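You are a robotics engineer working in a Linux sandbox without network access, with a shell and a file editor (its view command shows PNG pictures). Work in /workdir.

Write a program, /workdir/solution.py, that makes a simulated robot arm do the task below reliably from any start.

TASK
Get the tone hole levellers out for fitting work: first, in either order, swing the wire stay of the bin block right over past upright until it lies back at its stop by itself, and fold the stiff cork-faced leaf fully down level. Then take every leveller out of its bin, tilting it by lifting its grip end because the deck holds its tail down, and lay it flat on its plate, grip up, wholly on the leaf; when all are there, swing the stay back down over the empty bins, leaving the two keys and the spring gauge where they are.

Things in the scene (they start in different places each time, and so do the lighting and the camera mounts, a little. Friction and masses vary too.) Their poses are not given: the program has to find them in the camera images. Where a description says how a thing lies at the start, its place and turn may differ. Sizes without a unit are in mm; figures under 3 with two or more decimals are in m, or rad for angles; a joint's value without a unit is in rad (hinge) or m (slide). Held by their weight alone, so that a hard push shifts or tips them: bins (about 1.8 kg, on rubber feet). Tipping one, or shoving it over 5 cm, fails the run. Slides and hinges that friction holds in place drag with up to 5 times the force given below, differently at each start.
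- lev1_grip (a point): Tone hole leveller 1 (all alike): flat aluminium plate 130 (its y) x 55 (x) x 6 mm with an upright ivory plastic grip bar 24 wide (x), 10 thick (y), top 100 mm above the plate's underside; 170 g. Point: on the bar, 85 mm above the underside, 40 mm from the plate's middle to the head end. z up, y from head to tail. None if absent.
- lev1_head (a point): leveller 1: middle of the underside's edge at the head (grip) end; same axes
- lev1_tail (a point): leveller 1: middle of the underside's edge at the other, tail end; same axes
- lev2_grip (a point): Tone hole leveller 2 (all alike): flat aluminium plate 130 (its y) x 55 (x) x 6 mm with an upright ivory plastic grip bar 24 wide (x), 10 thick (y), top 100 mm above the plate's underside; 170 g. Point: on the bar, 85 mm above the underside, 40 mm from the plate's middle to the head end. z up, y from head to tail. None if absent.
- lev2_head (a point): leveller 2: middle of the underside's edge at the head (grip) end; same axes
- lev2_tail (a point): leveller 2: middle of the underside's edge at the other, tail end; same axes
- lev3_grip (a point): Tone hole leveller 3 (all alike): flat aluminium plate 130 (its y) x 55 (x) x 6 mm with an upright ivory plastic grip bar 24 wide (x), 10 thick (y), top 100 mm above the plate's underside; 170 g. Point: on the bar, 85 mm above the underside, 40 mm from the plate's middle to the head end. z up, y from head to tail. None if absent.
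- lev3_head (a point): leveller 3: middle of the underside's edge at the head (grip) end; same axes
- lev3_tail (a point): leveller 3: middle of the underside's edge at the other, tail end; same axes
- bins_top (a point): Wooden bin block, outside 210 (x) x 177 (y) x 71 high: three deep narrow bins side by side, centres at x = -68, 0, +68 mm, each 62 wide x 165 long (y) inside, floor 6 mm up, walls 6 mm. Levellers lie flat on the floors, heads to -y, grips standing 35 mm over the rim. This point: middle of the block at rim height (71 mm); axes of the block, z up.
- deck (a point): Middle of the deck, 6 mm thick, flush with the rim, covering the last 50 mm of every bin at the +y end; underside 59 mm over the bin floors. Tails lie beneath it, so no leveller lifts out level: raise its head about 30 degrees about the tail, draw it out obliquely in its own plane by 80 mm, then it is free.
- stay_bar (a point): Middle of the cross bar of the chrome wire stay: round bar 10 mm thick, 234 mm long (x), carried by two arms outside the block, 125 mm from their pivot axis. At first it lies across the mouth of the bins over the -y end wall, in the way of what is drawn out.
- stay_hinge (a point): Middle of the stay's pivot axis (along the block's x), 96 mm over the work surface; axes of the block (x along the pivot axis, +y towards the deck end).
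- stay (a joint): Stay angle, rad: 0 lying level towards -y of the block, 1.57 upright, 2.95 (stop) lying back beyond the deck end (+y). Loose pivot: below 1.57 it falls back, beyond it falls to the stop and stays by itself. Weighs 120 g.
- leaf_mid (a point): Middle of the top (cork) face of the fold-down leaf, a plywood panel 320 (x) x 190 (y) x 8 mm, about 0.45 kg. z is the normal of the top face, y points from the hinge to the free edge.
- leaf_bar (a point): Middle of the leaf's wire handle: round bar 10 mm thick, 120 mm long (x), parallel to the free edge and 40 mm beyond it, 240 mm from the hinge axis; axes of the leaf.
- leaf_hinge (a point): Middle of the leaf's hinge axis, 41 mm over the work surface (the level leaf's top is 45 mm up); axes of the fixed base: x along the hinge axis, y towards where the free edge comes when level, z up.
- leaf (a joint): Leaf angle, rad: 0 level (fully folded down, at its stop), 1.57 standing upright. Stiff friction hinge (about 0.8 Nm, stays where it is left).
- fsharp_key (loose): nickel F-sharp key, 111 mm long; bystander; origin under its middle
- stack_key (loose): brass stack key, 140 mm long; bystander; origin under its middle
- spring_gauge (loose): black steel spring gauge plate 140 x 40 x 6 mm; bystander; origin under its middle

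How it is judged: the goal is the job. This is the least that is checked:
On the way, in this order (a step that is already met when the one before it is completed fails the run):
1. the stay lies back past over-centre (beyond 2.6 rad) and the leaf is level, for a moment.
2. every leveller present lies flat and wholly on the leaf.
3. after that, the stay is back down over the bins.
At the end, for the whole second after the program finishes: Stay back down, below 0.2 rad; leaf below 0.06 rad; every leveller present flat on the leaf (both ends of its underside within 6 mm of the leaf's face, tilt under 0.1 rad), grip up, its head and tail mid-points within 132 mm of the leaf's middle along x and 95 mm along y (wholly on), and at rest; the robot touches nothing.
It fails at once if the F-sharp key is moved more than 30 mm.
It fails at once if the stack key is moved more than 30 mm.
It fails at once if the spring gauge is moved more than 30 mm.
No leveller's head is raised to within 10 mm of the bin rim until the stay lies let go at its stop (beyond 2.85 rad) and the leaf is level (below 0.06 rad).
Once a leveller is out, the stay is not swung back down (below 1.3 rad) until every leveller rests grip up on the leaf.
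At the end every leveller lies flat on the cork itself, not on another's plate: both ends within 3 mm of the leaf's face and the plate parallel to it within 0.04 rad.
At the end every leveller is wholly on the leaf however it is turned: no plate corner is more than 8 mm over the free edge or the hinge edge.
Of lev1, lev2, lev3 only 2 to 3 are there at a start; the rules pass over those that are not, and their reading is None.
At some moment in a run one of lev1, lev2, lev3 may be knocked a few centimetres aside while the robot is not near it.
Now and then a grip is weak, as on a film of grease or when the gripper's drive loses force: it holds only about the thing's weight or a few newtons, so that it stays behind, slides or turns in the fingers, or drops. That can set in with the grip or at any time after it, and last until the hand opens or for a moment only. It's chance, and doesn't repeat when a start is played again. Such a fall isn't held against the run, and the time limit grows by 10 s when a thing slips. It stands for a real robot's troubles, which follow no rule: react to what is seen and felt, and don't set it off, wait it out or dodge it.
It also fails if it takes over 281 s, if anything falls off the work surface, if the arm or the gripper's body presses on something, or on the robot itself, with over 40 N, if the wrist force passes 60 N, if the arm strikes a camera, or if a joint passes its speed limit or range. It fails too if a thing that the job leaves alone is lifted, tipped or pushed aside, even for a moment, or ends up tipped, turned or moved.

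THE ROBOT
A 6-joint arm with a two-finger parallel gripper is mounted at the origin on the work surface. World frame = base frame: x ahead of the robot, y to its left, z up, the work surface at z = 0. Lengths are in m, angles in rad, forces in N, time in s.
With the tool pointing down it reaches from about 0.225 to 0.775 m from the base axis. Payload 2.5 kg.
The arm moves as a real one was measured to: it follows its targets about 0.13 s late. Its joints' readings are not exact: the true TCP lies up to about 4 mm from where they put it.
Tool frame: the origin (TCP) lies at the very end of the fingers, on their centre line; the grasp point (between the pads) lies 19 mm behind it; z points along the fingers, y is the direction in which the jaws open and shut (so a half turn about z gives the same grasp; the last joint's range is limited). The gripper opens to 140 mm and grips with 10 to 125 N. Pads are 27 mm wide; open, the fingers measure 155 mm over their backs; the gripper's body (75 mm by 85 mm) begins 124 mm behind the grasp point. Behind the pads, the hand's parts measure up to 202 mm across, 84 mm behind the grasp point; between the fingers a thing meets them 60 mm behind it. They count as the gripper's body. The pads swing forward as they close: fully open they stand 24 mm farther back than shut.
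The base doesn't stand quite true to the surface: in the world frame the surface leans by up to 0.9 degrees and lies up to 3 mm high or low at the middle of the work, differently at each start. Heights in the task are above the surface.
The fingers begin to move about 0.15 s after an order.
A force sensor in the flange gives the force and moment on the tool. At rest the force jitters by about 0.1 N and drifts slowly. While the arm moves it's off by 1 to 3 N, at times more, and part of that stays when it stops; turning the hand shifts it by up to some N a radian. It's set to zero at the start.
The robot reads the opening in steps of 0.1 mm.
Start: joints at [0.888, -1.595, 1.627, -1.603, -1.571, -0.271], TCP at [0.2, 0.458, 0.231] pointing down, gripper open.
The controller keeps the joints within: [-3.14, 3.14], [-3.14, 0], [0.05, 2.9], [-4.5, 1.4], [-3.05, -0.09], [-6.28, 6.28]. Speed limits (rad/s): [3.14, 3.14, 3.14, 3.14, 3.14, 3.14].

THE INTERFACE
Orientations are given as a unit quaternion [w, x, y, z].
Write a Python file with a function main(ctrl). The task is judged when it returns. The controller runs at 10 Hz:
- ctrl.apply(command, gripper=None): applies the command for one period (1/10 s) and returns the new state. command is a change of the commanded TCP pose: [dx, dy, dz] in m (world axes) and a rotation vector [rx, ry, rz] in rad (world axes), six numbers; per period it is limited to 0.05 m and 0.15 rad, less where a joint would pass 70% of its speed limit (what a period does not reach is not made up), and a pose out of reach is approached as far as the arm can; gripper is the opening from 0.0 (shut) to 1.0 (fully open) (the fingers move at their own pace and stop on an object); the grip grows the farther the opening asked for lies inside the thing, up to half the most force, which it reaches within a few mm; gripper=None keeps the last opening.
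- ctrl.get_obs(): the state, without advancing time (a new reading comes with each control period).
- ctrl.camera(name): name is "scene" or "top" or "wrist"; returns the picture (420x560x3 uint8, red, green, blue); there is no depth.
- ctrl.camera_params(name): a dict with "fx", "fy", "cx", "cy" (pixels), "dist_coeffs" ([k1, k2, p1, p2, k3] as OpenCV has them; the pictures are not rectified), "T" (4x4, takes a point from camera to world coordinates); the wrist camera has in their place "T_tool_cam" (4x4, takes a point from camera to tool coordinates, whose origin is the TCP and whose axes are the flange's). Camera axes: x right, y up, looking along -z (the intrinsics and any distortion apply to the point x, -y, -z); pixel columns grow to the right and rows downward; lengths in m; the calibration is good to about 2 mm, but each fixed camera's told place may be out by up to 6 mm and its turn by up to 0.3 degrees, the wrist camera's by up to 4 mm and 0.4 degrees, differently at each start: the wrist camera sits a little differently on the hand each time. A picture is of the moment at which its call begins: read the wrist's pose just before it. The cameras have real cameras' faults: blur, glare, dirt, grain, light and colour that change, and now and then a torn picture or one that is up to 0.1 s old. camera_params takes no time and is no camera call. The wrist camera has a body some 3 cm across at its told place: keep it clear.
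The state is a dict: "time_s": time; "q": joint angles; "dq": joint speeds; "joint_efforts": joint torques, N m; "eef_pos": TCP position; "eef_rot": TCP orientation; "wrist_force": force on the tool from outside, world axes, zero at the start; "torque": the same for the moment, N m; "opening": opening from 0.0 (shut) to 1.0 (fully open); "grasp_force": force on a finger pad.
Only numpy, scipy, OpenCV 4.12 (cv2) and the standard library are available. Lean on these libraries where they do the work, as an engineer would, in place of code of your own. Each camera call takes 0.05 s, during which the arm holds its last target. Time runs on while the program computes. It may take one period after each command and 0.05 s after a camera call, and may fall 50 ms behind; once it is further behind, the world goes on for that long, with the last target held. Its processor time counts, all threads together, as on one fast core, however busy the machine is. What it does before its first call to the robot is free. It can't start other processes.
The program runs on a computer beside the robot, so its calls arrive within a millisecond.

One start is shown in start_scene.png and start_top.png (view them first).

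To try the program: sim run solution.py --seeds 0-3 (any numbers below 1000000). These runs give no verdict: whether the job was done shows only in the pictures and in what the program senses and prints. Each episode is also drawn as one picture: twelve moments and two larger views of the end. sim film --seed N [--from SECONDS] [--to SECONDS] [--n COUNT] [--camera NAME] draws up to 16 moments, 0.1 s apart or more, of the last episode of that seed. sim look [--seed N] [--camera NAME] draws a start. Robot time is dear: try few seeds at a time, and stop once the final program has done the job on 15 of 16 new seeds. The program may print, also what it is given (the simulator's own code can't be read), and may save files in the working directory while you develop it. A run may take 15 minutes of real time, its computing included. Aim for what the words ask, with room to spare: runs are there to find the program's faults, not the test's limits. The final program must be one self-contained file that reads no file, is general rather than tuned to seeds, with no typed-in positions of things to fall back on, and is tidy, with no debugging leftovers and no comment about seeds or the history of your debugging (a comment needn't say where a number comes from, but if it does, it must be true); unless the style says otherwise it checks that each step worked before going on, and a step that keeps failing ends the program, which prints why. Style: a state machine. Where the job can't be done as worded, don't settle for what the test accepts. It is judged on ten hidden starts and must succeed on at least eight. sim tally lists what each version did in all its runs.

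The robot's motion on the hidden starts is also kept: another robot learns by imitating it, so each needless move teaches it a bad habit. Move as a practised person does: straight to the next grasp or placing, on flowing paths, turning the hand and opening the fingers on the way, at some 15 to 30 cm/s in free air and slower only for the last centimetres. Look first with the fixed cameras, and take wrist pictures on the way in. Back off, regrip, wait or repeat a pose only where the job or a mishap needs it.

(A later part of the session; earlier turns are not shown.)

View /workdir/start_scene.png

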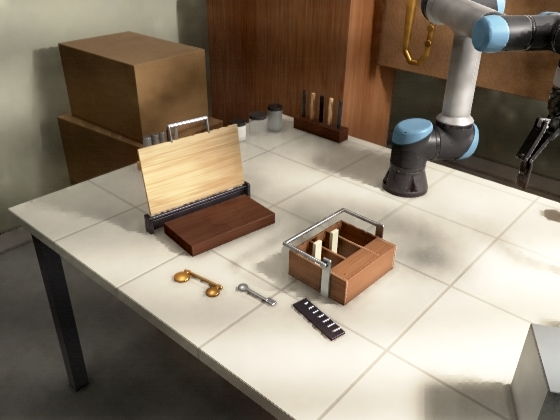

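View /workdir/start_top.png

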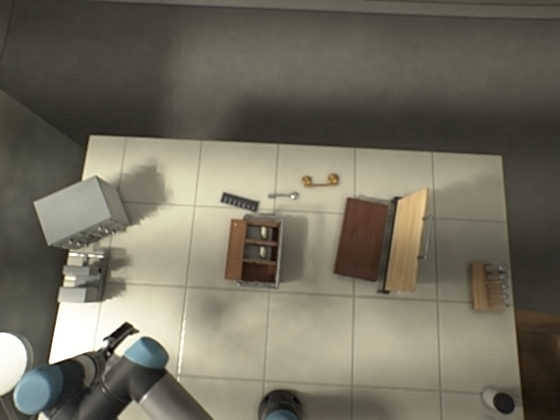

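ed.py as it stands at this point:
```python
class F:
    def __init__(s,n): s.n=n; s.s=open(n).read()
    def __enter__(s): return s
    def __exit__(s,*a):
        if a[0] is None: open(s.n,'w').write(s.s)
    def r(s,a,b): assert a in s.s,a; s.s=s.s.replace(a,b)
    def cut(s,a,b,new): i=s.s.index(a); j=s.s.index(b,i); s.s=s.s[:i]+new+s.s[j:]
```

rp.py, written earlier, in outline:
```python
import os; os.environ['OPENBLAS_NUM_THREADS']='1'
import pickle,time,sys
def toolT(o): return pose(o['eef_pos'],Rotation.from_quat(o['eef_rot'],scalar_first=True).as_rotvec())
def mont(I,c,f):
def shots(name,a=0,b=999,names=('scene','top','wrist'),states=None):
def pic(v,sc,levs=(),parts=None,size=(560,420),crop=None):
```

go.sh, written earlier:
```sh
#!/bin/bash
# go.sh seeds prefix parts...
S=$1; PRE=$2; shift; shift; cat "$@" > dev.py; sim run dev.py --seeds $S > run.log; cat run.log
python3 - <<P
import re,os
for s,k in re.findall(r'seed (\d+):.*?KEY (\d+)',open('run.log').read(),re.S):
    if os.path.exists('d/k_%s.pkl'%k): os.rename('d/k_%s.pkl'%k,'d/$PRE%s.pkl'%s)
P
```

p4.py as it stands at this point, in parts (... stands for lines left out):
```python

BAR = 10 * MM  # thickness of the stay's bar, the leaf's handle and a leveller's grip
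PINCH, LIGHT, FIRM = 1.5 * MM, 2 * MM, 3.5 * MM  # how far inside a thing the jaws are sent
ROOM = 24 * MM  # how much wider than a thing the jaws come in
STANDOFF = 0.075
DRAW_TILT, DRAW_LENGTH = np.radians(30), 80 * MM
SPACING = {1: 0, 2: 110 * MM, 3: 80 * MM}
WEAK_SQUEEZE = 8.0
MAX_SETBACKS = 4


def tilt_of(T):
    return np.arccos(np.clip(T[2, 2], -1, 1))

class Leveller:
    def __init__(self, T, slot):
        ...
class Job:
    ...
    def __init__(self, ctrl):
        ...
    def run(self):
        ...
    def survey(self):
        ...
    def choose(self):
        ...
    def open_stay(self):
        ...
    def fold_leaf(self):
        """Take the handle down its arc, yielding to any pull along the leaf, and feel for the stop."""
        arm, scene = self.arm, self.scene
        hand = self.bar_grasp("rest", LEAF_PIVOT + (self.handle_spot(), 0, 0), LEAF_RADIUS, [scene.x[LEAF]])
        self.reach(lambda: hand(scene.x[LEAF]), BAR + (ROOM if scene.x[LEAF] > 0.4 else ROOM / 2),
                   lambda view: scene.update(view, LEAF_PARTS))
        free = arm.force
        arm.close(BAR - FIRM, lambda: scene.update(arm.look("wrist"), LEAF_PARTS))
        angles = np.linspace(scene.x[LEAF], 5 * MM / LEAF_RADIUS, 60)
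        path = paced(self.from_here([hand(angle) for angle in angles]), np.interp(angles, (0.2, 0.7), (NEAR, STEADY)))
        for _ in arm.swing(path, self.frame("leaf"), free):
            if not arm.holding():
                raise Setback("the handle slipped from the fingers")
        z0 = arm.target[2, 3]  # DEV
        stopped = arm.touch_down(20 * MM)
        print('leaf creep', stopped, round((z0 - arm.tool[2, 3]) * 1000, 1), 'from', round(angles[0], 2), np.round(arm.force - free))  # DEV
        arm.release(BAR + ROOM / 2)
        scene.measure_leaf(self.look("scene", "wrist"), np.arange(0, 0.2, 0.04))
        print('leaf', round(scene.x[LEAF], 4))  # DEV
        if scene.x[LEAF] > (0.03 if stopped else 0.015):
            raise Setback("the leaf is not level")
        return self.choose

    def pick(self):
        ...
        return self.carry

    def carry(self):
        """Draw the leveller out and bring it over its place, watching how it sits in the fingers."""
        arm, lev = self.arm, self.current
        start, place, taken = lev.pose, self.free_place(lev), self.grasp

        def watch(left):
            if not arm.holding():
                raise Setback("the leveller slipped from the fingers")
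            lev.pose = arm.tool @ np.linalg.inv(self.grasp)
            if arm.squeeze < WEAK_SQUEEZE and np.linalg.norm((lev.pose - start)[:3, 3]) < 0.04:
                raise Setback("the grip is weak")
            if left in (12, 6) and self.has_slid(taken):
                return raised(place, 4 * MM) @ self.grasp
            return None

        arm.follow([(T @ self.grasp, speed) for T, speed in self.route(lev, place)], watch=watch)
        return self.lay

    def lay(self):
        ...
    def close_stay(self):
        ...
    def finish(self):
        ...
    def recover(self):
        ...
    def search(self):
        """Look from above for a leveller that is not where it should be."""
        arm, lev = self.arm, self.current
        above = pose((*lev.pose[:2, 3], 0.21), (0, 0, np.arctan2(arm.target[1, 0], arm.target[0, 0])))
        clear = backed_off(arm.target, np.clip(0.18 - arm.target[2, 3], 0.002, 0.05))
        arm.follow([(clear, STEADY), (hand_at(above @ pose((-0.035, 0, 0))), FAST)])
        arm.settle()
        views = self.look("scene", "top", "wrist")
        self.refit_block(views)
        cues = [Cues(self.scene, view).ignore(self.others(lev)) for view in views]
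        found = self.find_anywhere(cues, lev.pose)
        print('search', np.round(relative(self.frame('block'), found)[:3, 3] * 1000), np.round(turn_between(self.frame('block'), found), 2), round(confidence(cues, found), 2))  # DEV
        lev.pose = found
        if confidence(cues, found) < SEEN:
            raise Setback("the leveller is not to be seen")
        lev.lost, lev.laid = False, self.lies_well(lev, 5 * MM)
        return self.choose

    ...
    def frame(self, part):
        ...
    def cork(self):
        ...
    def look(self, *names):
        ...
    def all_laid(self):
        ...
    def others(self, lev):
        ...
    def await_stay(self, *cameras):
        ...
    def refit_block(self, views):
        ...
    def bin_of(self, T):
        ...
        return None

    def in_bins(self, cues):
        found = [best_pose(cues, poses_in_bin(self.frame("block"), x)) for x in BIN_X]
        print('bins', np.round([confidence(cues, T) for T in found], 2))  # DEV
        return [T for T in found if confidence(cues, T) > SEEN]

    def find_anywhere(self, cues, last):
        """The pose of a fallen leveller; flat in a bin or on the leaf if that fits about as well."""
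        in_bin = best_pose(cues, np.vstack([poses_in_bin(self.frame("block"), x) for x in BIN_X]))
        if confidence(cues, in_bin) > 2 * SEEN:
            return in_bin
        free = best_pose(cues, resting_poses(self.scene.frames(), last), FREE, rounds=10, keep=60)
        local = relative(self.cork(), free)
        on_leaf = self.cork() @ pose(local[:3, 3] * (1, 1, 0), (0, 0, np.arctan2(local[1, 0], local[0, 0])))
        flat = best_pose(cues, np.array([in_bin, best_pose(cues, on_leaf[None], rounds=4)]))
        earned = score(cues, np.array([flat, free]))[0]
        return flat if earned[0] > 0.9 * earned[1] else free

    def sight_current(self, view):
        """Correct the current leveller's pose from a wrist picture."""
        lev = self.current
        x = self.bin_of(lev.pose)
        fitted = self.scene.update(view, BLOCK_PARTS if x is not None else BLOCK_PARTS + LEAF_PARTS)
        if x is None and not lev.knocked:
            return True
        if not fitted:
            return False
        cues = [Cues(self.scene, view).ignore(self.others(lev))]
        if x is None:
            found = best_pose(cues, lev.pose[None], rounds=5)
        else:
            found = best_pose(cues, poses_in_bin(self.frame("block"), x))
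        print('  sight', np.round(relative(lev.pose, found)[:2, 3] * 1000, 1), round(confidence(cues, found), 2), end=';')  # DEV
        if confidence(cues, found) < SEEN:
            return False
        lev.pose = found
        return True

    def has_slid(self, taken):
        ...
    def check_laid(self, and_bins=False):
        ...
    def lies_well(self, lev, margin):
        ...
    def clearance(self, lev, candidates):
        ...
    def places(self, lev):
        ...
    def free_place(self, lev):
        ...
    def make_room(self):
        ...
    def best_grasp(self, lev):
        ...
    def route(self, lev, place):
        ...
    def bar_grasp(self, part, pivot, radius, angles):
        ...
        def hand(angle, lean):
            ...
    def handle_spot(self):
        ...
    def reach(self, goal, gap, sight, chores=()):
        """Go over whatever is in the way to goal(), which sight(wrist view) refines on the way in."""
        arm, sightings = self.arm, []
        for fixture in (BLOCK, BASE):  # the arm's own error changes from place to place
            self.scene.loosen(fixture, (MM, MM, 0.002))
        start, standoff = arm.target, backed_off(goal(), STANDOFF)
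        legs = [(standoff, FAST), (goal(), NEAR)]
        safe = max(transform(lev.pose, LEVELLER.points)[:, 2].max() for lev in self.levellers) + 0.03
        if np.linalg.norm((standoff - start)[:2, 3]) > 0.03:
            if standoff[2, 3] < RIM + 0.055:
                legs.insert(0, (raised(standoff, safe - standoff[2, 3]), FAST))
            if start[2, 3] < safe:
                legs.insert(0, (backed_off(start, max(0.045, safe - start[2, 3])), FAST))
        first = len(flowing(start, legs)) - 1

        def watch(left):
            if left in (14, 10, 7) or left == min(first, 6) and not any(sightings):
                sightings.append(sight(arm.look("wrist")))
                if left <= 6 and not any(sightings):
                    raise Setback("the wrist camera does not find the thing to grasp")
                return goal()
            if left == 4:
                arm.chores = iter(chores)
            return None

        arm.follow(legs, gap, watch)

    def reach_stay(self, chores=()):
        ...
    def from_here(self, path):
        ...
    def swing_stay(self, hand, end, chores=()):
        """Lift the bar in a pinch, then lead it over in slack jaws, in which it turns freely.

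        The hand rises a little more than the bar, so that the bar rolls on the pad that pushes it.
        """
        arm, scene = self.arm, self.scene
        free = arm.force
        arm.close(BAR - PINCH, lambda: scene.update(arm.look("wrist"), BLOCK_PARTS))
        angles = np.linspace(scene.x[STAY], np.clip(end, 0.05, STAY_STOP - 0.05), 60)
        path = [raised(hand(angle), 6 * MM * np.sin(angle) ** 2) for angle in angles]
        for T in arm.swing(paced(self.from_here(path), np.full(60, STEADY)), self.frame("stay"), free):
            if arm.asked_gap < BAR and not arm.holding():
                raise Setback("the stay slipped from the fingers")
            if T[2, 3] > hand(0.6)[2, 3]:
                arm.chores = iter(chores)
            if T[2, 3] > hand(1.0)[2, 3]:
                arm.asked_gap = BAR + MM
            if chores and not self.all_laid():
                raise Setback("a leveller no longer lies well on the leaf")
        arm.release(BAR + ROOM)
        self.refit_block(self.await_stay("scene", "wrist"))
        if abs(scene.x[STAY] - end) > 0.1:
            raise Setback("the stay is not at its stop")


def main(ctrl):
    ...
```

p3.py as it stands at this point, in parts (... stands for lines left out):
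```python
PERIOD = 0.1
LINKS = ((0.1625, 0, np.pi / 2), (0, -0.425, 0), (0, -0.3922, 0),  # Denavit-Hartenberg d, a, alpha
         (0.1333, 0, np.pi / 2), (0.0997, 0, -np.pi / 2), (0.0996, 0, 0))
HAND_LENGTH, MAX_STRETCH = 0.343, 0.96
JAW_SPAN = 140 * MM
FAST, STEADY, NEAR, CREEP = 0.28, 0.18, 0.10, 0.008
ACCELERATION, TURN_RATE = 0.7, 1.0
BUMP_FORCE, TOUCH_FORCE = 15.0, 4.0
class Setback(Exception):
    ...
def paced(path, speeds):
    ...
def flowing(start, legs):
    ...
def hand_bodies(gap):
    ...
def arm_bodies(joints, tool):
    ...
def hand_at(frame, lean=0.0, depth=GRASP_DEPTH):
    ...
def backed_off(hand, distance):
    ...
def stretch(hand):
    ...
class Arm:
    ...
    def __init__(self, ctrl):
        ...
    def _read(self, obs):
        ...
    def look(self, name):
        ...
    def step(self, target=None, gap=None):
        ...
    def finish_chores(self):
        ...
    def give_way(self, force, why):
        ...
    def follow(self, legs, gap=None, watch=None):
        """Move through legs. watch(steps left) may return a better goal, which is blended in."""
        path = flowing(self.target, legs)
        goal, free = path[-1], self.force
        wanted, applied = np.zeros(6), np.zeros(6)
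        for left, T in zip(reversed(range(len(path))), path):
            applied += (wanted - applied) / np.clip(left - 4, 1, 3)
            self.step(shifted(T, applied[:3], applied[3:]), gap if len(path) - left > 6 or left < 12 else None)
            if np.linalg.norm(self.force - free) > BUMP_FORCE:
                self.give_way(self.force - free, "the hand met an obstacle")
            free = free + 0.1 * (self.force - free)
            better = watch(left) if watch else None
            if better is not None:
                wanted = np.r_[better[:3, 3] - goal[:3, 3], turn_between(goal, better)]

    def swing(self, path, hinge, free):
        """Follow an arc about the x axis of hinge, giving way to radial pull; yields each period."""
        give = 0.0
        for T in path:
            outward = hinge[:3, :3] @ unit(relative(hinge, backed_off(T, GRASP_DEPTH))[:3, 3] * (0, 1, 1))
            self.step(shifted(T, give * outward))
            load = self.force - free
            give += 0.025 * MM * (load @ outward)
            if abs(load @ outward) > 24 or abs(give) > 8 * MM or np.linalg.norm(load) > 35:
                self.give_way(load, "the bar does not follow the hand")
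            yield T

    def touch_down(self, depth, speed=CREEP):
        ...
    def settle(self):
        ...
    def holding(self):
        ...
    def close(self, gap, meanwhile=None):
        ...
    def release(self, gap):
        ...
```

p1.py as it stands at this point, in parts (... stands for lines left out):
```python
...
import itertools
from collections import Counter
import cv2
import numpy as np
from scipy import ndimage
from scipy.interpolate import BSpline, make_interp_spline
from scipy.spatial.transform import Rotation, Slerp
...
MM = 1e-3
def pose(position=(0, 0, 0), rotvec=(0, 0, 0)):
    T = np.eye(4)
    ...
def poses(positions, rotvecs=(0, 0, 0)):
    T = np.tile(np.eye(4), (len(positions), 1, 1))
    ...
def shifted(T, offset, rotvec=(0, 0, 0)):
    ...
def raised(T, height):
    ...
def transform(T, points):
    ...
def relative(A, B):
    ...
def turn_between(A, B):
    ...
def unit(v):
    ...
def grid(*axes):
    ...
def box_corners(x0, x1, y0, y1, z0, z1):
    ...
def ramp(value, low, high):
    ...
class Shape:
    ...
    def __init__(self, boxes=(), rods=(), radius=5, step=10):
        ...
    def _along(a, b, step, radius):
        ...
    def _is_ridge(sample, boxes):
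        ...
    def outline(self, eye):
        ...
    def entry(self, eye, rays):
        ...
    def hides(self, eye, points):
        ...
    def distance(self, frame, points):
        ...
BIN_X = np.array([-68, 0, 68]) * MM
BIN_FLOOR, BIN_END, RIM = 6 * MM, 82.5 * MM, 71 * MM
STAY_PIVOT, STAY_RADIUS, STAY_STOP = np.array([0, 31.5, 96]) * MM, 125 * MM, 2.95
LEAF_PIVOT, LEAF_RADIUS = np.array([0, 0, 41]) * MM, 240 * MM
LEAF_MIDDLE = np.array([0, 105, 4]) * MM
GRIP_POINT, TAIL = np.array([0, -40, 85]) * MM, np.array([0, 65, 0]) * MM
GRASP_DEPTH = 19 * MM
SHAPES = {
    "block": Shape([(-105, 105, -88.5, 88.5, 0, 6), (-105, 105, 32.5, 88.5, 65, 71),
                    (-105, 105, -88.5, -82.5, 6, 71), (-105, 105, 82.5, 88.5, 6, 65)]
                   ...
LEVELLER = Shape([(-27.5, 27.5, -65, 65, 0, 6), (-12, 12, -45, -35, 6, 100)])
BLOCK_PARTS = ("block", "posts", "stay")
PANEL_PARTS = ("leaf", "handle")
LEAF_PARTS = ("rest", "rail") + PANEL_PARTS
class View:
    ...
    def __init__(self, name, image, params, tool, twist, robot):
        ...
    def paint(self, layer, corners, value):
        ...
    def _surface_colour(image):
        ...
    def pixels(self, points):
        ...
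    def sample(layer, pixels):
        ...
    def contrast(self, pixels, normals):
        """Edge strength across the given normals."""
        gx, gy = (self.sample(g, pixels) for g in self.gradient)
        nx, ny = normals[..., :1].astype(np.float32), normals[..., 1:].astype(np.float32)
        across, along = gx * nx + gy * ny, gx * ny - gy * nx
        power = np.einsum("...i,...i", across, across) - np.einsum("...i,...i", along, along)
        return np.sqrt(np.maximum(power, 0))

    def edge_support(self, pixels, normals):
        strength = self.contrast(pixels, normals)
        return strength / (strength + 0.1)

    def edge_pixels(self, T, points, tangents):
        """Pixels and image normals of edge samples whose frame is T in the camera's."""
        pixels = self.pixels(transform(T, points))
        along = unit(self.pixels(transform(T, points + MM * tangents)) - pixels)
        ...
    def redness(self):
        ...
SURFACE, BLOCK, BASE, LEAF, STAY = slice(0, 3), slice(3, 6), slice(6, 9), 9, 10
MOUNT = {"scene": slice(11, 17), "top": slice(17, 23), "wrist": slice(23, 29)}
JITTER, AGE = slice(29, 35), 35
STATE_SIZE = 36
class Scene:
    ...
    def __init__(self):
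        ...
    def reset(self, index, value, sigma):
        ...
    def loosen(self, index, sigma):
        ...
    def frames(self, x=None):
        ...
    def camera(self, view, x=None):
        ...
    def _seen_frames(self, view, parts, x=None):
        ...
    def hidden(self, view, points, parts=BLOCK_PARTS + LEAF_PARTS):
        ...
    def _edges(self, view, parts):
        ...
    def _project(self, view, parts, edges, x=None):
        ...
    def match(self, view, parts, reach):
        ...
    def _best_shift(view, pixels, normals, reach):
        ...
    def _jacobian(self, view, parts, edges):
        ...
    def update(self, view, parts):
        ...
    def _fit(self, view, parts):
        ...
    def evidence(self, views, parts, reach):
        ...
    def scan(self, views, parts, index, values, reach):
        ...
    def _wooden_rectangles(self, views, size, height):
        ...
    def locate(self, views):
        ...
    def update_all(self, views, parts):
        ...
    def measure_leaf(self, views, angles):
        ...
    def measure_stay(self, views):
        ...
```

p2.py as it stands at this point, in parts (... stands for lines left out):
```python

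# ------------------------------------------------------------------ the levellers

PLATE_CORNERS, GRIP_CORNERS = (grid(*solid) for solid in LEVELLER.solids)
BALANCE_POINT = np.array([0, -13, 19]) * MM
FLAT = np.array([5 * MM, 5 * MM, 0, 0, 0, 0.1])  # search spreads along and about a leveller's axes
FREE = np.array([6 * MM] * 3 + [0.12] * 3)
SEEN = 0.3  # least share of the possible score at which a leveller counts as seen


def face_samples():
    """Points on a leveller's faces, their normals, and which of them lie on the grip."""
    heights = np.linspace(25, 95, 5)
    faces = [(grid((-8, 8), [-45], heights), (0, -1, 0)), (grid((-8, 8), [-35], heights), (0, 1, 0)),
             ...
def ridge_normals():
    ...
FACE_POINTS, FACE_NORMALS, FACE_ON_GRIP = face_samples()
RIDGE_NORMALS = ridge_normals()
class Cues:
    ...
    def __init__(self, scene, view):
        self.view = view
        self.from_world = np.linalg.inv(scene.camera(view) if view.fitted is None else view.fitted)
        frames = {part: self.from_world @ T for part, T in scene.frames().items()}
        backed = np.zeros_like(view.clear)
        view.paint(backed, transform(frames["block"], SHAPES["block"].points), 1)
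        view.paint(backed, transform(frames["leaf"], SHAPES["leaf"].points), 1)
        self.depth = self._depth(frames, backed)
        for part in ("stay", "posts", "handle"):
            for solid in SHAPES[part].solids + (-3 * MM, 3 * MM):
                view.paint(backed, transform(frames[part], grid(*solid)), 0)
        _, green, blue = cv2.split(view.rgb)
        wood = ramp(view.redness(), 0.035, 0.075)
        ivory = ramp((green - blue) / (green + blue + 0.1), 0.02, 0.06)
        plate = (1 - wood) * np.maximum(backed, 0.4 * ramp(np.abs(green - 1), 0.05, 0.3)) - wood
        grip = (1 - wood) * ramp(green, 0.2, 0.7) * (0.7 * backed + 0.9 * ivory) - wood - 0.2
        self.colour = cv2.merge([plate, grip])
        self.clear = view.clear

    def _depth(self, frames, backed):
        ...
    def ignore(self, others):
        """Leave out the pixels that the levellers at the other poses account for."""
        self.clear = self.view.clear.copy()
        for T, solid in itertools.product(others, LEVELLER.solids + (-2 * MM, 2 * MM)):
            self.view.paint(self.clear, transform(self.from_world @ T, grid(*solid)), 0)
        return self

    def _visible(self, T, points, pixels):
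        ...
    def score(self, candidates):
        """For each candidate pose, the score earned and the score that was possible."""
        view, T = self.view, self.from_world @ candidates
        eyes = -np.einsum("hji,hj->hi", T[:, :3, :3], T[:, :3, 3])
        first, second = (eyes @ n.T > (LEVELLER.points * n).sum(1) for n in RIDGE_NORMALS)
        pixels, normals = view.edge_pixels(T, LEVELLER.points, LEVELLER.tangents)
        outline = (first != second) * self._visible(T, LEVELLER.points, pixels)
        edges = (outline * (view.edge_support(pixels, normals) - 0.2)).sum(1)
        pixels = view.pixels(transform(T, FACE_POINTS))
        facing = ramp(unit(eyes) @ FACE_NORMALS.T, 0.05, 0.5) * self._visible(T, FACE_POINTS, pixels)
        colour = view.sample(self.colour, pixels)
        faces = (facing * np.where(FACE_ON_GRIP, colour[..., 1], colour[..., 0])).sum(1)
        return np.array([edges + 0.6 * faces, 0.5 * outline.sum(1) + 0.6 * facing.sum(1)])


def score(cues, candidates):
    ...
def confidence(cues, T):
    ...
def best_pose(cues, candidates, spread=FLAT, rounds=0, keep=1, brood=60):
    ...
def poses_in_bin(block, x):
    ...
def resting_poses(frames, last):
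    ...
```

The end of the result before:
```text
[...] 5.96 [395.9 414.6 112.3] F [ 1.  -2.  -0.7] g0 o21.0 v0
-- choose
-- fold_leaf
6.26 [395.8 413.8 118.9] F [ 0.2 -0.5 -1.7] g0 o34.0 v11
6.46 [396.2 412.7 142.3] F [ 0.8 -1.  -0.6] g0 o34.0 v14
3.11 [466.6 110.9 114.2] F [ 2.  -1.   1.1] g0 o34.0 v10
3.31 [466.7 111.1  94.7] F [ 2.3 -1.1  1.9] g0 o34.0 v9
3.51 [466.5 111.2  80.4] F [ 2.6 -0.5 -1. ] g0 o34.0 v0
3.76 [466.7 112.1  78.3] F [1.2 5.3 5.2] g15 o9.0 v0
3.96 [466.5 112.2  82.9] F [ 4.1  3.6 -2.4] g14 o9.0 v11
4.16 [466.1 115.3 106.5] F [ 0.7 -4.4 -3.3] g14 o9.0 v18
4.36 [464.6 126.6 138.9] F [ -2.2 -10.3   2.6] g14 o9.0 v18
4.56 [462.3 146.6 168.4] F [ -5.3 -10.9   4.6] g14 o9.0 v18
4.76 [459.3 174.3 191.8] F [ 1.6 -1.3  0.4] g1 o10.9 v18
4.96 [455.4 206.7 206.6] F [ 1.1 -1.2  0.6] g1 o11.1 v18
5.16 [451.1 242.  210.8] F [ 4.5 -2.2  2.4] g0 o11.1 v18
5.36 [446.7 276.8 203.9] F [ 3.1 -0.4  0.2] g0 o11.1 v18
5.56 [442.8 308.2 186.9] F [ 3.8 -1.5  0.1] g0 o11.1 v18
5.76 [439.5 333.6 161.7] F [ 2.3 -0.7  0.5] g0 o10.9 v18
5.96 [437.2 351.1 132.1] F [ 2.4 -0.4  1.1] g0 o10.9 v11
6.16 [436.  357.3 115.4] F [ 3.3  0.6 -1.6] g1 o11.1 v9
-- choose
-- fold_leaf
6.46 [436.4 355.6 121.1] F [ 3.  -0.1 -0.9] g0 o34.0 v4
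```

```bash
cd /workdir; python3 - <<'E'
from ed import F
with F('p4.py') as f:
    f.r("6 * MM * np.sin(angle) ** 2","6.5 * MM * np.sin(angle)")
    f.r("5 * MM / LEAF_RADIUS","6 * MM / LEAF_RADIUS")
    f.cut("        first = len(flowing","            if left == 4:",'''
        def watch(left):
            if left in (12, 7, 5):
                sightings.append(sight(arm.look("wrist")))
                if left == 5 and not any(sightings):
                    raise Setback("the wrist camera does not find the thing to grasp")
                return goal()
''')
    f.r("        if not fitted:\n","        if not fitted or view.speed > BLUR_SPEED:\n")
    f.r("WEAK_SQUEEZE = 8.0","BLUR_SPEED = 0.2  # a wrist picture taken faster than this smears the narrow grips\nWEAK_SQUEEZE = 8.0")
with F('p3.py') as f:
    f.r("np.clip(left - 4, 1, 3)","np.clip(left - 3, 1, 2)"); f.r("0.025 * MM","0.035 * MM")
E
cat > inj.py <<'E'


_st={'n':0,'seen':0,'k':99,'ph':None,'done':set()}
def _hook(r,cmd,g):
    M=[e for e in r.log if e[0]=='mark']; c=sum(e[1]=='carry' for e in M); laid=sum(e[1]=='lay' for e in M)
    if c!=_st['seen']:
        _st['seen']=c; _st['k']=0; _st['ph']=None
        if laid not in _st['done']:
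            _st['done'].add(laid); key=int(r.P['top']['T'][0,3]*1e7); _st['ph']=PH[(key+laid)%len(PH)]; print('INJECT',_st['ph'])
    _st['k']+=1
    if M[-1][1]=='carry' and _st['ph'] and _st['ph']<=_st['k']<_st['ph']+3: g=.0115/.14
    return cmd,g
PH=[13,17,21,15,19,24]
E
./go.sh 0,7,13,10 i p1.py p2.py p3.py p4.py rec.py inj.py | sed -E 's/ +(sight|hand) [^;]*;//g' | grep -v '^ *laid \[ \?-\?[0-4]\. \+-\?[0-4]\.\]'
cat > t7.py <<'E'
from rp import *
I=[]
for n in sys.argv[1:]:
    P,L=pickle.load(open('d/%s.pkl'%n,'rb')); 
    S=list(shots(n,states=('search',)))
    for k in range(0,len(S)-2,3):
        sc=S[k][1]; m=S[k][2]; V=[s[0] for s in S[k:k+3]]; sc.P*=1e-2; sc.P[3:11,3:11]*=1e-4
        j=Job.__new__(Job); j.scene=sc; j.refit_block(V); cues=[Cues(sc,v).ignore(m[3]) for v in V]; t=time.time()
        f=j.find_anywhere(cues,m[2]); B=sc.frames()['block']
        print(n,V[0].t,relative(B,m[2])[:3,3]*1000,relative(B,f)[:3,3]*1000,turn_between(B,f),'conf %.2f'%confidence(cues,f),[np.round(c.score(f[None])[:,0]) for c in cues],'%.1fs'%(time.time()-t))
        for v in (V[0],V[2]):
            c=v.pixels(transform(np.linalg.inv(v.told),m[2][None,:3,3]))[0].astype(int)
            I.append(pic(v,sc,[f],size=(330,248),crop=(c[0]-80,c[1]-60,c[0]+80,c[1]+60) if v.name=='scene' else (100,20,460,290)))
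mont(I[:36],6,'a.png')
E
python3 t7.py i0 i7 i13 i10
```

View /workdir/a.png

```text
seed 0: ran (66.77 s, 7.62 s of it while the program computed)
  peaks (forces smoothed over 0.04 s; joint_speed as a share of its limit): {'wrist_N': 16.15, 'joint_speed': 0.39}
  printed:
    KEY 3878586
    bins [ 0.59  0.66 -0.23]
    lean 0.05
    leaf creep True 3.0 from 1.5 [-6. -3. 13.]
    leaf 0.0054
INJECT 13
    carry: the hand met an obstacle
       t 19.1083
    search [-69.   3.   6.] [0. 0. 0.] 0.67
landed [-0.   0.1  1.8] [ 3. -4.  4.]
    INJECT 17
    carry: the leveller slipped from the fingers
       t 32.625
    search [  13. -170.   -1.] [-0.01  0.    0.11] 0.28
    search: the leveller is not to be seen
       t 37.7167
    search [  13. -171.   -2.] [ 0.   -0.01  0.11] 0.33
landed [ 0.   0.  -0.5] [ 3. -4.  3.]
      laid [-68.   4.] -0.15 0.64 -0.37
    A leveller has been moved on the leaf.
    bins [-0.24 -0.46 -0.29]
    INJECT 21
landed [-0.1  0.1  0.1] [ 4. -4.  2.]
    bins [-0.28 -0.41 -0.3 ]
    Done: 2 levellers lie on the leaf and the stay is down.
seed 7: ran (73.41 s, 14.41 s of it while the program computed)
  peaks (forces smoothed over 0.04 s; joint_speed as a share of its limit): {'wrist_N': 22.21, 'joint_speed': 0.39}
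  printed:
    KEY 3574890
    bins [0.65 0.67 0.61]
    leaf creep True 12.3 from 1.07 [ 2.  5. 17.]
    leaf -0.0037
INJECT 13
    carry: the hand met an obstacle
       t 18.7083
    search [-68.  -2.   6.] [0. 0. 0.] 0.69
landed [ 0.4 -0.1  1.5] [-3. -1. 14.]
    INJECT 17
    carry: the leveller slipped from the fingers
       t 32.2333
    search [67.  8.  6.] [0. 0. 0.] 0.71
landed [ 0.3 -0.1  1.5] [-4. -1. 14.]
pick: the wrist camera does not find the thing to grasp
       t 42.85
    search [ 148. -122.   -9.] [-0.04 -0.24 -0.45] 0.36
    pick: the jaws shut on nothing
       t 51.0333
    search [ 146. -123.  -11.] [-0.03 -0.3  -0.44] 0.35
    pick: the jaws shut on nothing
       t 58.1
    search [ 147. -123.  -11.] [-0.03 -0.3  -0.44] 0.34
    pick: the jaws shut on nothing
       t 64.9667
    search [ 146. -124.  -11.] [-0.05 -0.32 -0.42] 0.34
    pick: the jaws shut on nothing
       t 72.1083
    Giving up: pick keeps failing (the jaws shut on nothing).
seed 13: stopped at 60.51 s: the force at the wrist passed 60 N (60.51 s, 12.49 s of it while the program computed)
  peaks (forces smoothed over 0.04 s; joint_speed as a share of its limit): {'wrist_N': 60.32, 'joint_speed': 0.42}
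  printed:
    KEY 4160659
    bins [0.67 0.73 0.63]
    leaf creep True 3.2 from 1.57 [-8. -3. 16.]
    leaf -0.0012
INJECT 17
carry: the leveller has slid in the fingers
    carry: the leveller slipped from the fingers
       t 18.9667
    search [ -61. -160.   -4.] [ 0.01 -0.   -0.03] 0.36
landed [ 0.2 -0.3 -4. ] [-2.  3. 13.]
    INJECT 21
carry: the leveller slipped from the fingers
       t 35.4167
    search [67.  4.  6.] [0. 0. 0.] 0.62
pick: the wrist camera does not find the thing to grasp
       t 38.575
    search [67.  6.  6.] [0. 0. 0.] 0.71
landed [-0.1  0.   6. ] [ 2. -1. 16.]
pick: the wrist camera does not find the thing to grasp
       t 47.4917
    search [114. -97.  93.] [ 0.75 -1.33 -0.59] 0.27
    search: the leveller is not to be seen
       t 52.9167
    search [  79. -177.   65.] [ 0.71  0.75 -1.09] 0.41
seed 10: ran (75.98 s, 23.48 s of it while the program computed)
  peaks (forces smoothed over 0.04 s; joint_speed as a share of its limit): {'wrist_N': 16.48, 'joint_speed': 0.48}
  printed:
    KEY 4206285
    bins [0.55 0.61 0.61]
    leaf creep True 2.2 from 1.73 [-2. -4. 13.]
    leaf 0.0036
INJECT 15
carry: the leveller has slid in the fingers
    landed [  0.2  -0.2 -14. ] [1. 2. 5.]
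    INJECT 19
carry: the leveller slipped from the fingers
       t 29.2917
    search [66. 11.  6.] [0. 0. 0.] 0.61
landed [-0.1  0.1  1. ] [-1.  2.  6.]
pick: the wrist camera does not find the thing to grasp
       t 39.7167
    search [118.  59.  72.] [ 1.18 -1.27 -1.08] 0.53
    pick: the leveller lies where the hand cannot take it
       t 45.4
    search [116.  59.  73.] [ 1.03 -1.17 -1.16] 0.46
    pick: the leveller lies where the hand cannot take it
       t 50.5083
    search [ 76. -47.  88.] [-0.69 -1.9  -1.12] 0.36
    pick: the leveller lies where the hand cannot take it
       t 55.1917
    search [ 118. -101.   64.] [ 0.84 -1.47 -1.07] 0.19
    search: the leveller is not to be seen
       t 60.7167
    search [ 139. -216.   75.] [-1.4  -1.38 -0.86] 0.28
    search: the leveller is not to be seen
       t 65.6833
    search [ 102. -259.   61.] [ 0.68 -0.65  1.73] 0.51
    pick: the jaws shut on nothing
       t 74.6833
    Giving up: pick keeps failing (the jaws shut on nothing).
seed 0 drawn, picture: /workdir/pics/film_34_0.png
seed 7 drawn, picture: /workdir/pics/film_34_7.png
seed 10 drawn, picture: /workdir/pics/film_34_10.png
seed 13 drawn, picture: /workdir/pics/film_34_13.png
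4 run
i0 20.7083 [-66.955 -68.133  86.327] [-69.   3.   6.] [0. 0. 0.] conf 0.68 [array([10., 22.]), array([0., 0.]), array([32., 35.])] 0.0s
i0 34.025 [   4.463 -131.28    93.213] [  13.173 -170.441   -2.552] [-0.013 -0.002  0.124] conf 0.29 [array([ 8., 36.]), array([ 5., 20.]), array([16., 40.])] 3.3s
i0 38.7167 [  13.228 -170.123   -0.537] [  13.047 -170.548   -2.267] [-0.001 -0.007  0.114] conf 0.33 [array([ 8., 36.]), array([0., 0.]), array([18., 40.])] 3.0s
i7 20.7083 [-67.957 -62.492  81.082] [-67.  -2.   6.] [0. 0. 0.] conf 0.70 [array([ 5., 11.]), array([0., 0.]), array([30., 36.])] 0.0s
i7 33.6333 [  -5.233 -136.001   92.795] [ -54.963 -179.84    -0.471] [-0.012 -0.017 -0.104] conf 0.43 [array([18., 43.]), array([0., 0.]), array([18., 37.])] 3.5s
i7 44.25 [58.806  9.232  2.252] [ 147.922 -121.512   -8.691] [-0.056 -0.24  -0.451] conf 0.36 [array([18., 48.]), array([17., 32.]), array([10., 42.])] 3.5s
i7 52.6333 [ 148.256 -121.642   -9.054] [ 146.067 -123.152  -10.853] [-0.031 -0.301 -0.435] conf 0.35 [array([20., 48.]), array([0., 0.]), array([13., 41.])] 2.6s
i7 59.7 [ 146.435 -123.014  -10.788] [ 146.884 -123.251  -10.235] [-0.032 -0.309 -0.438] conf 0.34 [array([20., 48.]), array([0., 0.]), array([12., 41.])] 2.9s
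i7 66.5667 [ 146.922 -123.36   -10.706] [ 144.23  -124.814  -13.835] [-0.04  -0.324 -0.451] conf 0.35 [array([20., 48.]), array([0., 0.]), array([12., 40.])] 3.1s
i13 20.3667 [ -68.625 -141.152   74.634] [ -60.887 -160.659   -3.34 ] [ 0.007  0.    -0.032] conf 0.36 [array([10., 36.]), array([0., 3.]), array([20., 40.])] 3.8s
i13 36.9167 [  52.251 -209.277   88.813] [67.  4.  6.] [0. 0. 0.] conf 0.62 [array([1., 5.]), array([2., 3.]), array([10.,  9.])] 0.0s
i13 39.975 [67.042  4.404  5.939] [67.  6.  6.] [0. 0. 0.] conf 0.70 [array([3., 3.]), array([0., 0.]), array([7., 7.])] 0.0s
i13 48.8917 [63.474  8.855  2.728] [114.502 -97.203  92.576] [ 0.749 -1.326 -0.591] conf 0.27 [array([ 9., 42.]), array([ 5., 24.]), array([14., 35.])] 4.0s
i13 54.3167 [114.428 -97.164  92.579] [ 132.137 -158.553   47.836] [ 0.782  0.647 -0.948] conf 0.42 [array([19., 22.]), array([0., 2.]), array([ 2., 23.])] 4.0s
i10 30.7917 [  24.047 -173.309   94.141] [  14.773 -164.448   -1.301] [-0.015  0.076  0.106] conf 0.37 [array([12., 38.]), array([0., 0.]), array([17., 39.])] 3.6s
i10 41.1167 [70.494 19.61   1.969] [114.398  53.89   64.525] [ 1.117 -1.281 -1.166] conf 0.55 [array([ 9., 26.]), array([6., 6.]), array([15., 18.])] 3.7s
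i10 46.6 [116.999  59.569  72.363] [120.51   62.596  64.715] [ 0.99  -1.191 -1.119] conf 0.49 [array([ 9., 26.]), array([0., 1.]), array([15., 18.])] 3.2s
i10 51.2083 [115.773  59.319  72.554] [113.088  13.074  68.979] [ 0.917 -1.31  -1.28 ] conf 0.31 [array([ 6., 27.]), array([0., 0.]), array([12., 27.])] 3.3s
i10 56.5917 [ 75.613 -46.775  88.196] [ 117.825 -102.801   61.523] [ 0.857 -1.465 -1.091] conf 0.18 [array([ 3., 31.]), array([ 6., 25.]), array([ 8., 33.])] 3.7s
i10 61.9167 [ 117.763 -101.544   63.747] [ 139.045 -216.23    74.849] [-1.399 -1.384 -0.861] conf 0.28 [array([14., 43.]), array([ 2., 17.]), array([10., 33.])] 3.4s
i10 67.0833 [ 139.217 -216.485   74.882] [ 101.852 -259.595   62.596] [ 0.682 -0.672  1.746] conf 0.51 [array([17., 19.]), array([-3.,  4.]), array([13., 27.])] 3.2s
```

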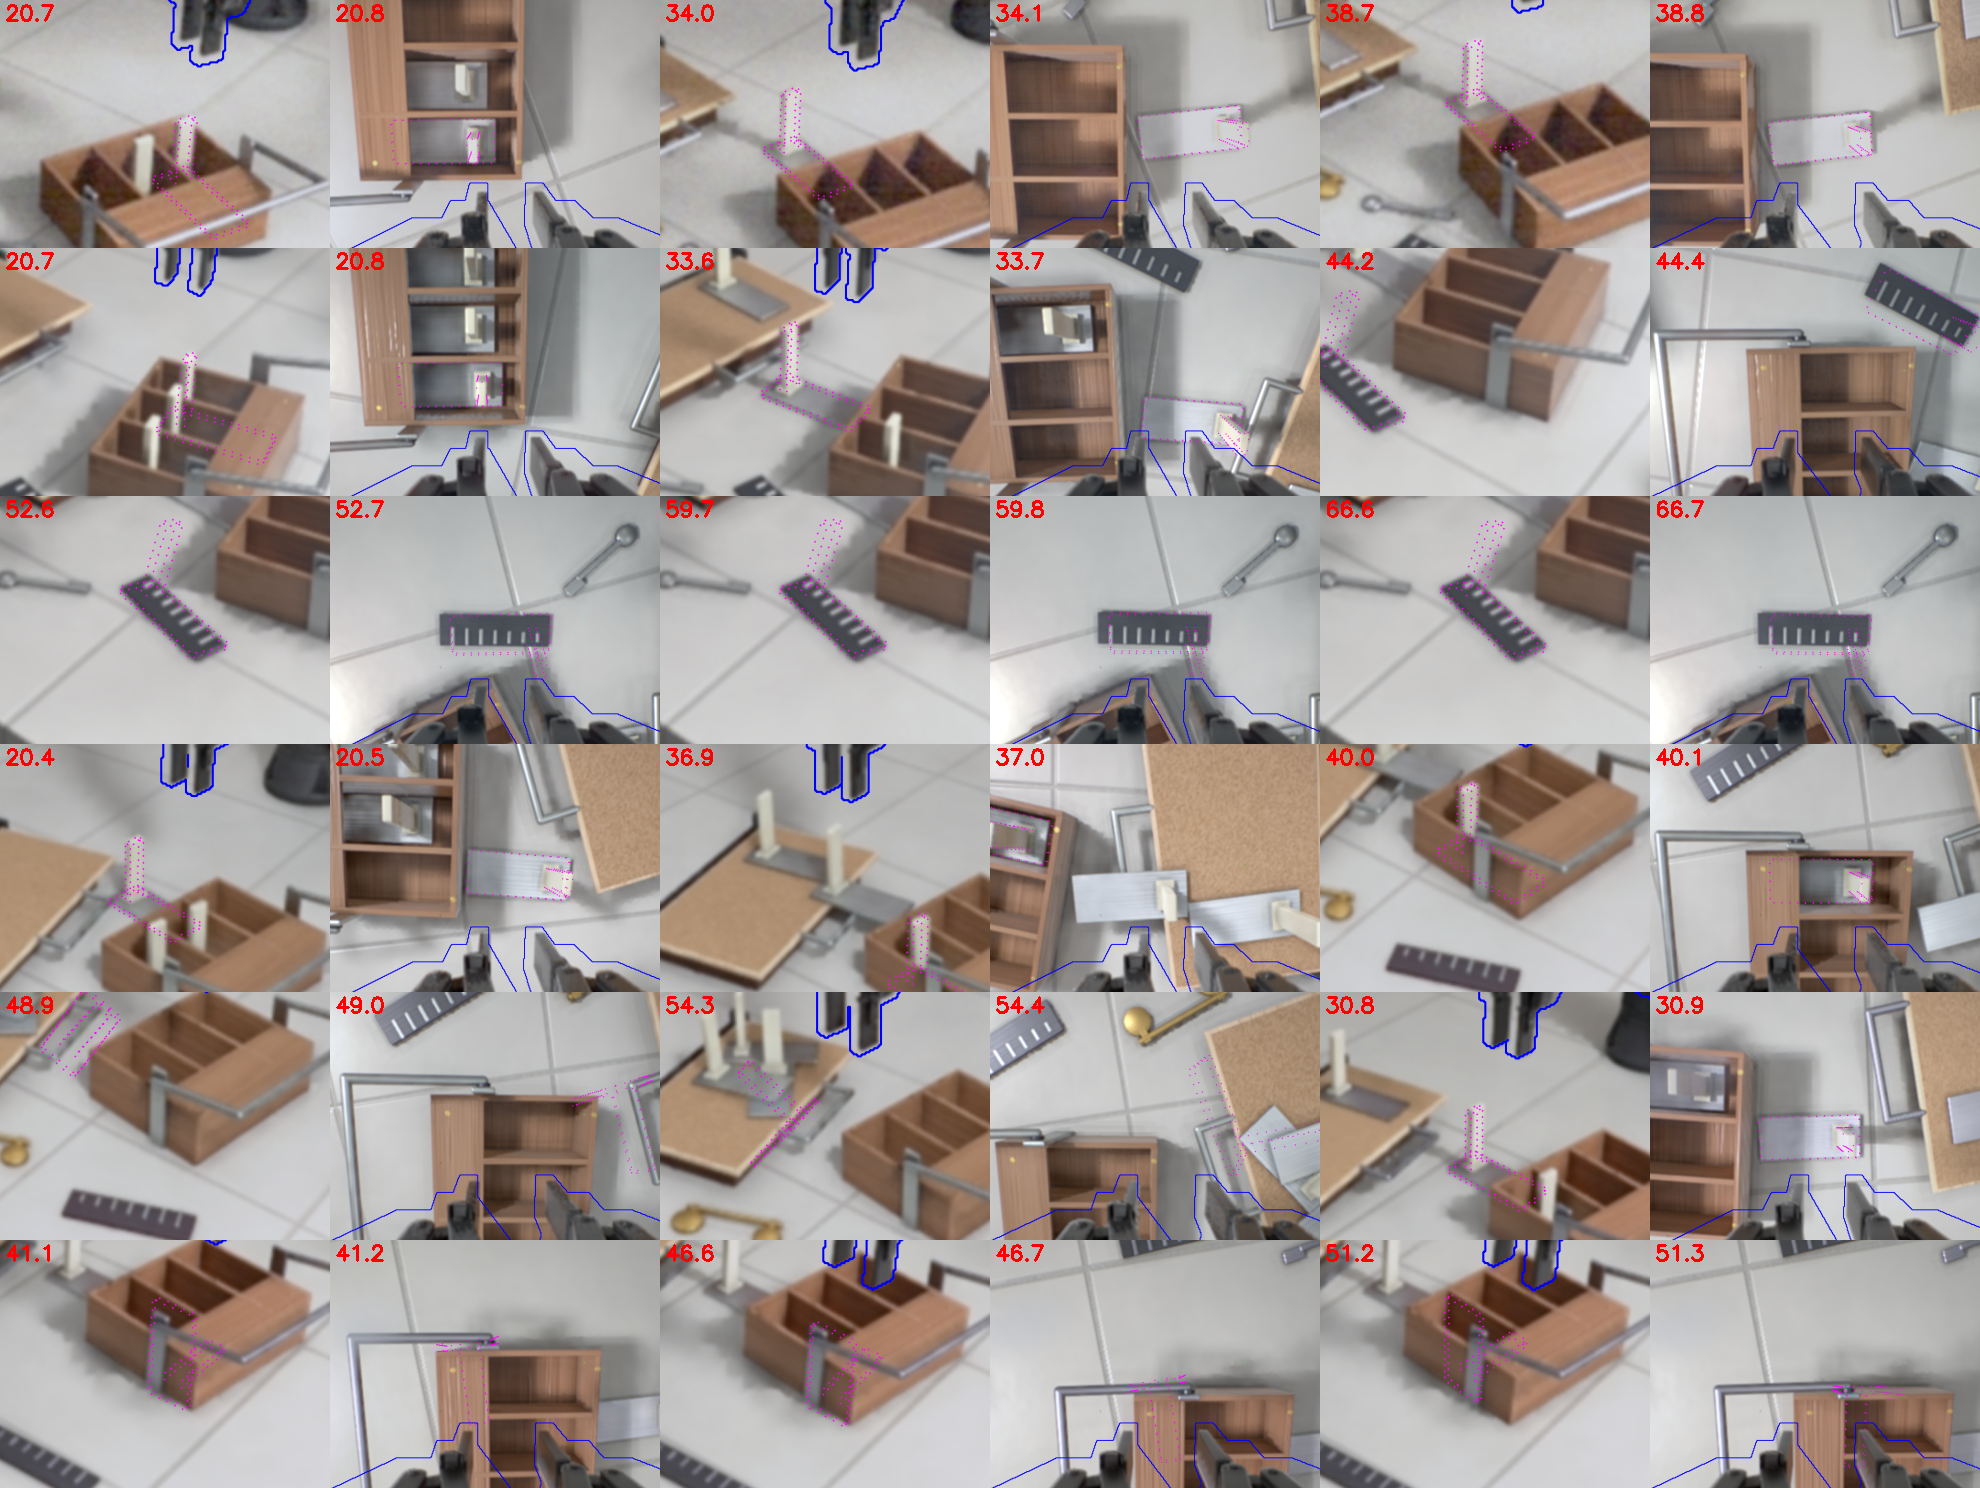

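```bash
cd /workdir; python3 - <<'E'
from ed import F
with F('p1.py') as f:
    f.r('''    def edge_support(self, pixels, normals):
        strength = self.contrast(pixels, normals)
        return strength / (strength + 0.1)''','''    def edge_support(self, pixels, normals, half=0.1):
        """Edge strength squashed into 0..1; a strength of `half` gives 0.5."""
        strength = self.contrast(pixels, normals)
        return strength / (strength + half)''')
with F('p2.py') as f:
    f.r("(view.edge_support(pixels, normals) - 0.2)","(view.edge_support(pixels, normals, 0.035) - 0.3)")
    f.r('''        for part in ("stay", "posts", "handle"):''','''        self.unexplained = view.clear.copy()
        for part in ("stay", "posts", "handle"):''')
    f.r("+ (-3 * MM, 3 * MM):\n                view.paint(backed,","+ (-3 * MM, 3 * MM):\n                view.paint(self.unexplained,")
    f.r("self.clear = view.clear\n","self.clear = self.unexplained\n"); f.r("self.view.clear.copy()\n        for T","self.unexplained.copy()\n        for T")
    f.r("(-2 * MM, 2 * MM)","(-3 * MM, 3 * MM)")
    f.cut("        ivory = ramp","        self.colour =",'''        ivory = ramp((green - blue) / (green + blue + 0.1), 0.01, 0.045)
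        black = (1 - backed) * ramp(green, 0.4, 0.25)
        plate = (1 - wood) * np.maximum(backed, 0.4 * ramp(np.abs(green - 1), 0.03, 0.2)) - wood - black
        grip = (1 - wood) * ramp(green, 0.2, 0.7) * (0.6 * backed + 1.2 * ivory) - wood - 0.4
''')
with F('p4.py') as f:
    f.r("def find_anywhere(self, cues, last):","def find_anywhere(self, cues, last, others):")
    f.r('''        in_bin = best_pose(cues, np.vstack([poses_in_bin(self.frame("block"), x) for x in BIN_X]))
        if confidence(cues, in_bin) > 2 * SEEN:''','''        vacant = [x for x in BIN_X if x not in map(self.bin_of, others)]
        in_bin = best_pose(cues, np.vstack([poses_in_bin(self.frame("block"), x) for x in vacant]))
        if confidence(cues, in_bin) > SURE:''')
    f.r("self.find_anywhere(cues, lev.pose)","self.find_anywhere(cues, lev.pose, self.others(lev))")
with F('p2.py') as f: f.r("SEEN = 0.3  # least share of the possible score at which a leveller counts as seen","SEEN, SURE = 0.35, 0.65  # shares of the possible score at which a leveller is seen, and seen beyond doubt")
with F('t7.py') as f: f.r("cues,m[2])","cues,m[2],m[3])")
E
python3 t7.py i0 i7 i13 i10 | sed 's/array//g'; cat > t8.py <<'E'
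from rp import *
for s in range(16):
    D=pickle.load(open('d/s%d.pkl'%s,'rb')); T=toolT(D['obs'])
    for k in range(3):
        V=[View(n,D[n][k],D[n+'_p'],T,np.zeros(6),[]) for n in('scene','top')]; sc=Scene(); ok=sc.locate(V); c=[Cues(sc,v) for v in V]
        print(s if k==0 else '',ok,np.round([confidence(c,best_pose(c,poses_in_bin(sc.frames()['block'],x))) for x in BIN_X],2),round(sc.x[LEAF],2),end='')
    print()
E
python3 t8.py
```

```text
i0 20.7083 [-66.955 -68.133  86.327] [-69.   3.   6.] [0. 0. 0.] conf 0.71 [([10., 22.]), ([0., 0.]), ([33., 35.])] 0.0s
i0 34.025 [   4.463 -131.28    93.213] [  13.511 -171.38     0.065] [-0.007 -0.001  0.115] conf 0.41 [([13., 37.]), ([ 8., 20.]), ([22., 41.])] 2.8s
i0 38.7167 [  13.228 -170.123   -0.537] [  13.394 -170.843   -2.655] [-0.    -0.008  0.113] conf 0.45 [([12., 36.]), ([0., 0.]), ([24., 40.])] 2.6s
i7 20.7083 [-67.957 -62.492  81.082] [-68.  -2.   6.] [0. 0. 0.] conf 0.80 [([ 6., 11.]), ([0., 0.]), ([34., 36.])] 0.0s
i7 33.6333 [  -5.233 -136.001   92.795] [ -55.371 -179.608   -0.717] [-0.029  0.002 -0.088] conf 0.61 [([22., 32.]), ([0., 0.]), ([19., 31.])] 3.2s
i7 44.25 [58.806  9.232  2.252] [ 152.31  -113.521   -8.732] [-0.06  -0.258 -0.445] conf 0.29 [([11., 48.]), ([14., 31.]), ([10., 42.])] 3.4s
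i7 52.6333 [ 148.256 -121.642   -9.054] [ 151.594 -122.836   -1.74 ] [-0.153 -0.384 -0.4  ] conf 0.29 [([15., 48.]), ([0., 0.]), ([12., 41.])] 2.4s
i7 59.7 [ 146.435 -123.014  -10.788] [  85.722 -125.856   54.602] [ 1.645 -1.09  -1.195] conf 0.33 [([11., 36.]), ([2., 6.]), ([11., 27.])] 2.5s
i7 66.5667 [ 146.922 -123.36   -10.706] [  87.65  -125.79    62.917] [ 1.643 -1.089 -1.198] conf 0.33 [([11., 35.]), ([2., 6.]), ([11., 26.])] 2.5s
i13 20.3667 [ -68.625 -141.152   74.634] [ -61.403 -160.975   -4.231] [ 0.012  0.013 -0.03 ] conf 0.54 [([16., 34.]), ([0., 3.]), ([27., 40.])] 3.0s
i13 36.9167 [  52.251 -209.277   88.813] [  28.706 -175.3     44.088] [-0.004 -0.002  0.255] conf 0.71 [([18., 32.]), ([6., 6.]), ([28., 31.])] 2.6s
i13 39.975 [67.042  4.404  5.939] [105.651 -53.376  29.331] [-0.397 -1.535  0.157] conf 0.58 [([ 6., 16.]), ([4., 8.]), ([19., 22.])] 3.1s
i13 48.8917 [63.474  8.855  2.728] [105.333 -53.482  33.509] [-0.344 -1.572  0.067] conf 0.47 [([ 3., 17.]), ([4., 8.]), ([18., 22.])] 3.1s
i13 54.3167 [114.428 -97.164  92.579] [ 116.4   -194.145  104.049] [ 1.174 -1.223 -0.65 ] conf 0.54 [([ 8., 14.]), ([5., 7.]), ([12., 23.])] 3.2s
i10 30.7917 [  24.047 -173.309   94.141] [  15.124 -164.735   -2.853] [0.006 0.005 0.115] conf 0.49 [([17., 38.]), ([0., 0.]), ([24., 40.])] 2.9s
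i10 41.1167 [70.494 19.61   1.969] [118.215 -55.306  25.023] [-0.315 -1.596  0.106] conf 0.50 [([ 5., 25.]), ([16., 22.]), ([15., 23.])] 3.0s
i10 46.6 [116.999  59.569  72.363] [ 31.211 -34.192  68.01 ] [ 0.096 -0.719 -0.631] conf 0.51 [([17., 27.]), ([0., 0.]), ([3., 7.])] 2.7s
i10 51.2083 [115.773  59.319  72.554] [ 29.635 -35.622  65.103] [ 0.143 -0.703 -0.68 ] conf 0.55 [([17., 26.]), ([0., 0.]), ([3., 7.])] 2.7s
i10 56.5917 [ 75.613 -46.775  88.196] [ 117.467 -102.252   59.778] [ 0.841 -1.578 -1.308] conf 0.34 [([ 7., 28.]), ([14., 22.]), ([ 7., 28.])] 3.1s
i10 61.9167 [ 117.763 -101.544   63.747] [  47.659 -228.791   30.522] [ 2.067  0.12  -1.404] conf 0.37 [([15., 35.]), ([0., 0.]), ([ 4., 12.])] 3.1s
i10 67.0833 [ 139.217 -216.485   74.882] [  0.516 -86.673  41.696] [ 1.039 -1.473  1.209] conf 0.47 [([ 6., 25.]), ([17., 20.]), ([2., 7.])] 2.9s
0 True [ 0.61  0.69 -0.22] 1.5 True [ 0.65  0.67 -0.23] 1.5 True [ 0.6   0.63 -0.2 ] 1.5
1 True [ 0.79 -0.3   0.66] 1.74 True [ 0.78 -0.32  0.66] 1.74 True [ 0.79 -0.3   0.66] 1.74
2 True [0.65 0.79 0.76] 1.6 True [0.65 0.78 0.79] 1.6 True [0.66 0.78 0.8 ] 1.6
3 True [-0.04  0.72  0.73] 1.27 True [-0.05  0.71  0.71] 1.27 True [-0.06  0.72  0.72] 1.27
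4 True [0.56 0.67 0.72] 1.14 True [0.58 0.71 0.71] 1.14 True [0.54 0.66 0.7 ] 1.14
5 True [0.73 0.91 0.66] 1.09 True [0.79 0.9  0.67] 1.09 True [0.73 0.89 0.69] 1.09
6 True [-0.15  0.69  0.66] 1.4 True [-0.22  0.66  0.66] 1.4 True [-0.27  0.67  0.65] 1.4
7 True [0.71 0.72 0.68] 1.08 True [0.72 0.72 0.7 ] 1.08 True [0.72 0.71 0.69] 1.08
8 True [-0.2   0.67  0.69] 1.25 True [-0.2   0.65  0.65] 1.25 True [-0.19  0.68  0.7 ] 1.25
9 True [0.63 0.73 0.68] 1.74 True [0.64 0.7  0.67] 1.74 True [0.68 0.73 0.7 ] 1.74
10 True [0.56 0.64 0.68] 1.73 True [0.56 0.63 0.68] 1.73 True [0.55 0.62 0.68] 1.73
11 True [0.71 0.77 0.66] 1.4 True [0.68 0.81 0.71] 1.39 True [0.71 0.79 0.69] 1.4
12 True [0.76 0.72 0.68] 1.66 True [0.74 0.7  0.67] 1.66 True [0.75 0.72 0.68] 1.66
13 True [0.76 0.77 0.78] 1.57 True [0.75 0.8  0.81] 1.57 True [0.73 0.79 0.75] 1.57
14 True [0.71 0.76 0.69] 1.34 True [0.68 0.78 0.72] 1.34 True [0.76 0.77 0.68] 1.34
15 True [ 0.53  0.58 -0.29] 1.59 True [ 0.53  0.58 -0.29] 1.59 True [ 0.54  0.59 -0.3 ] 1.59
```

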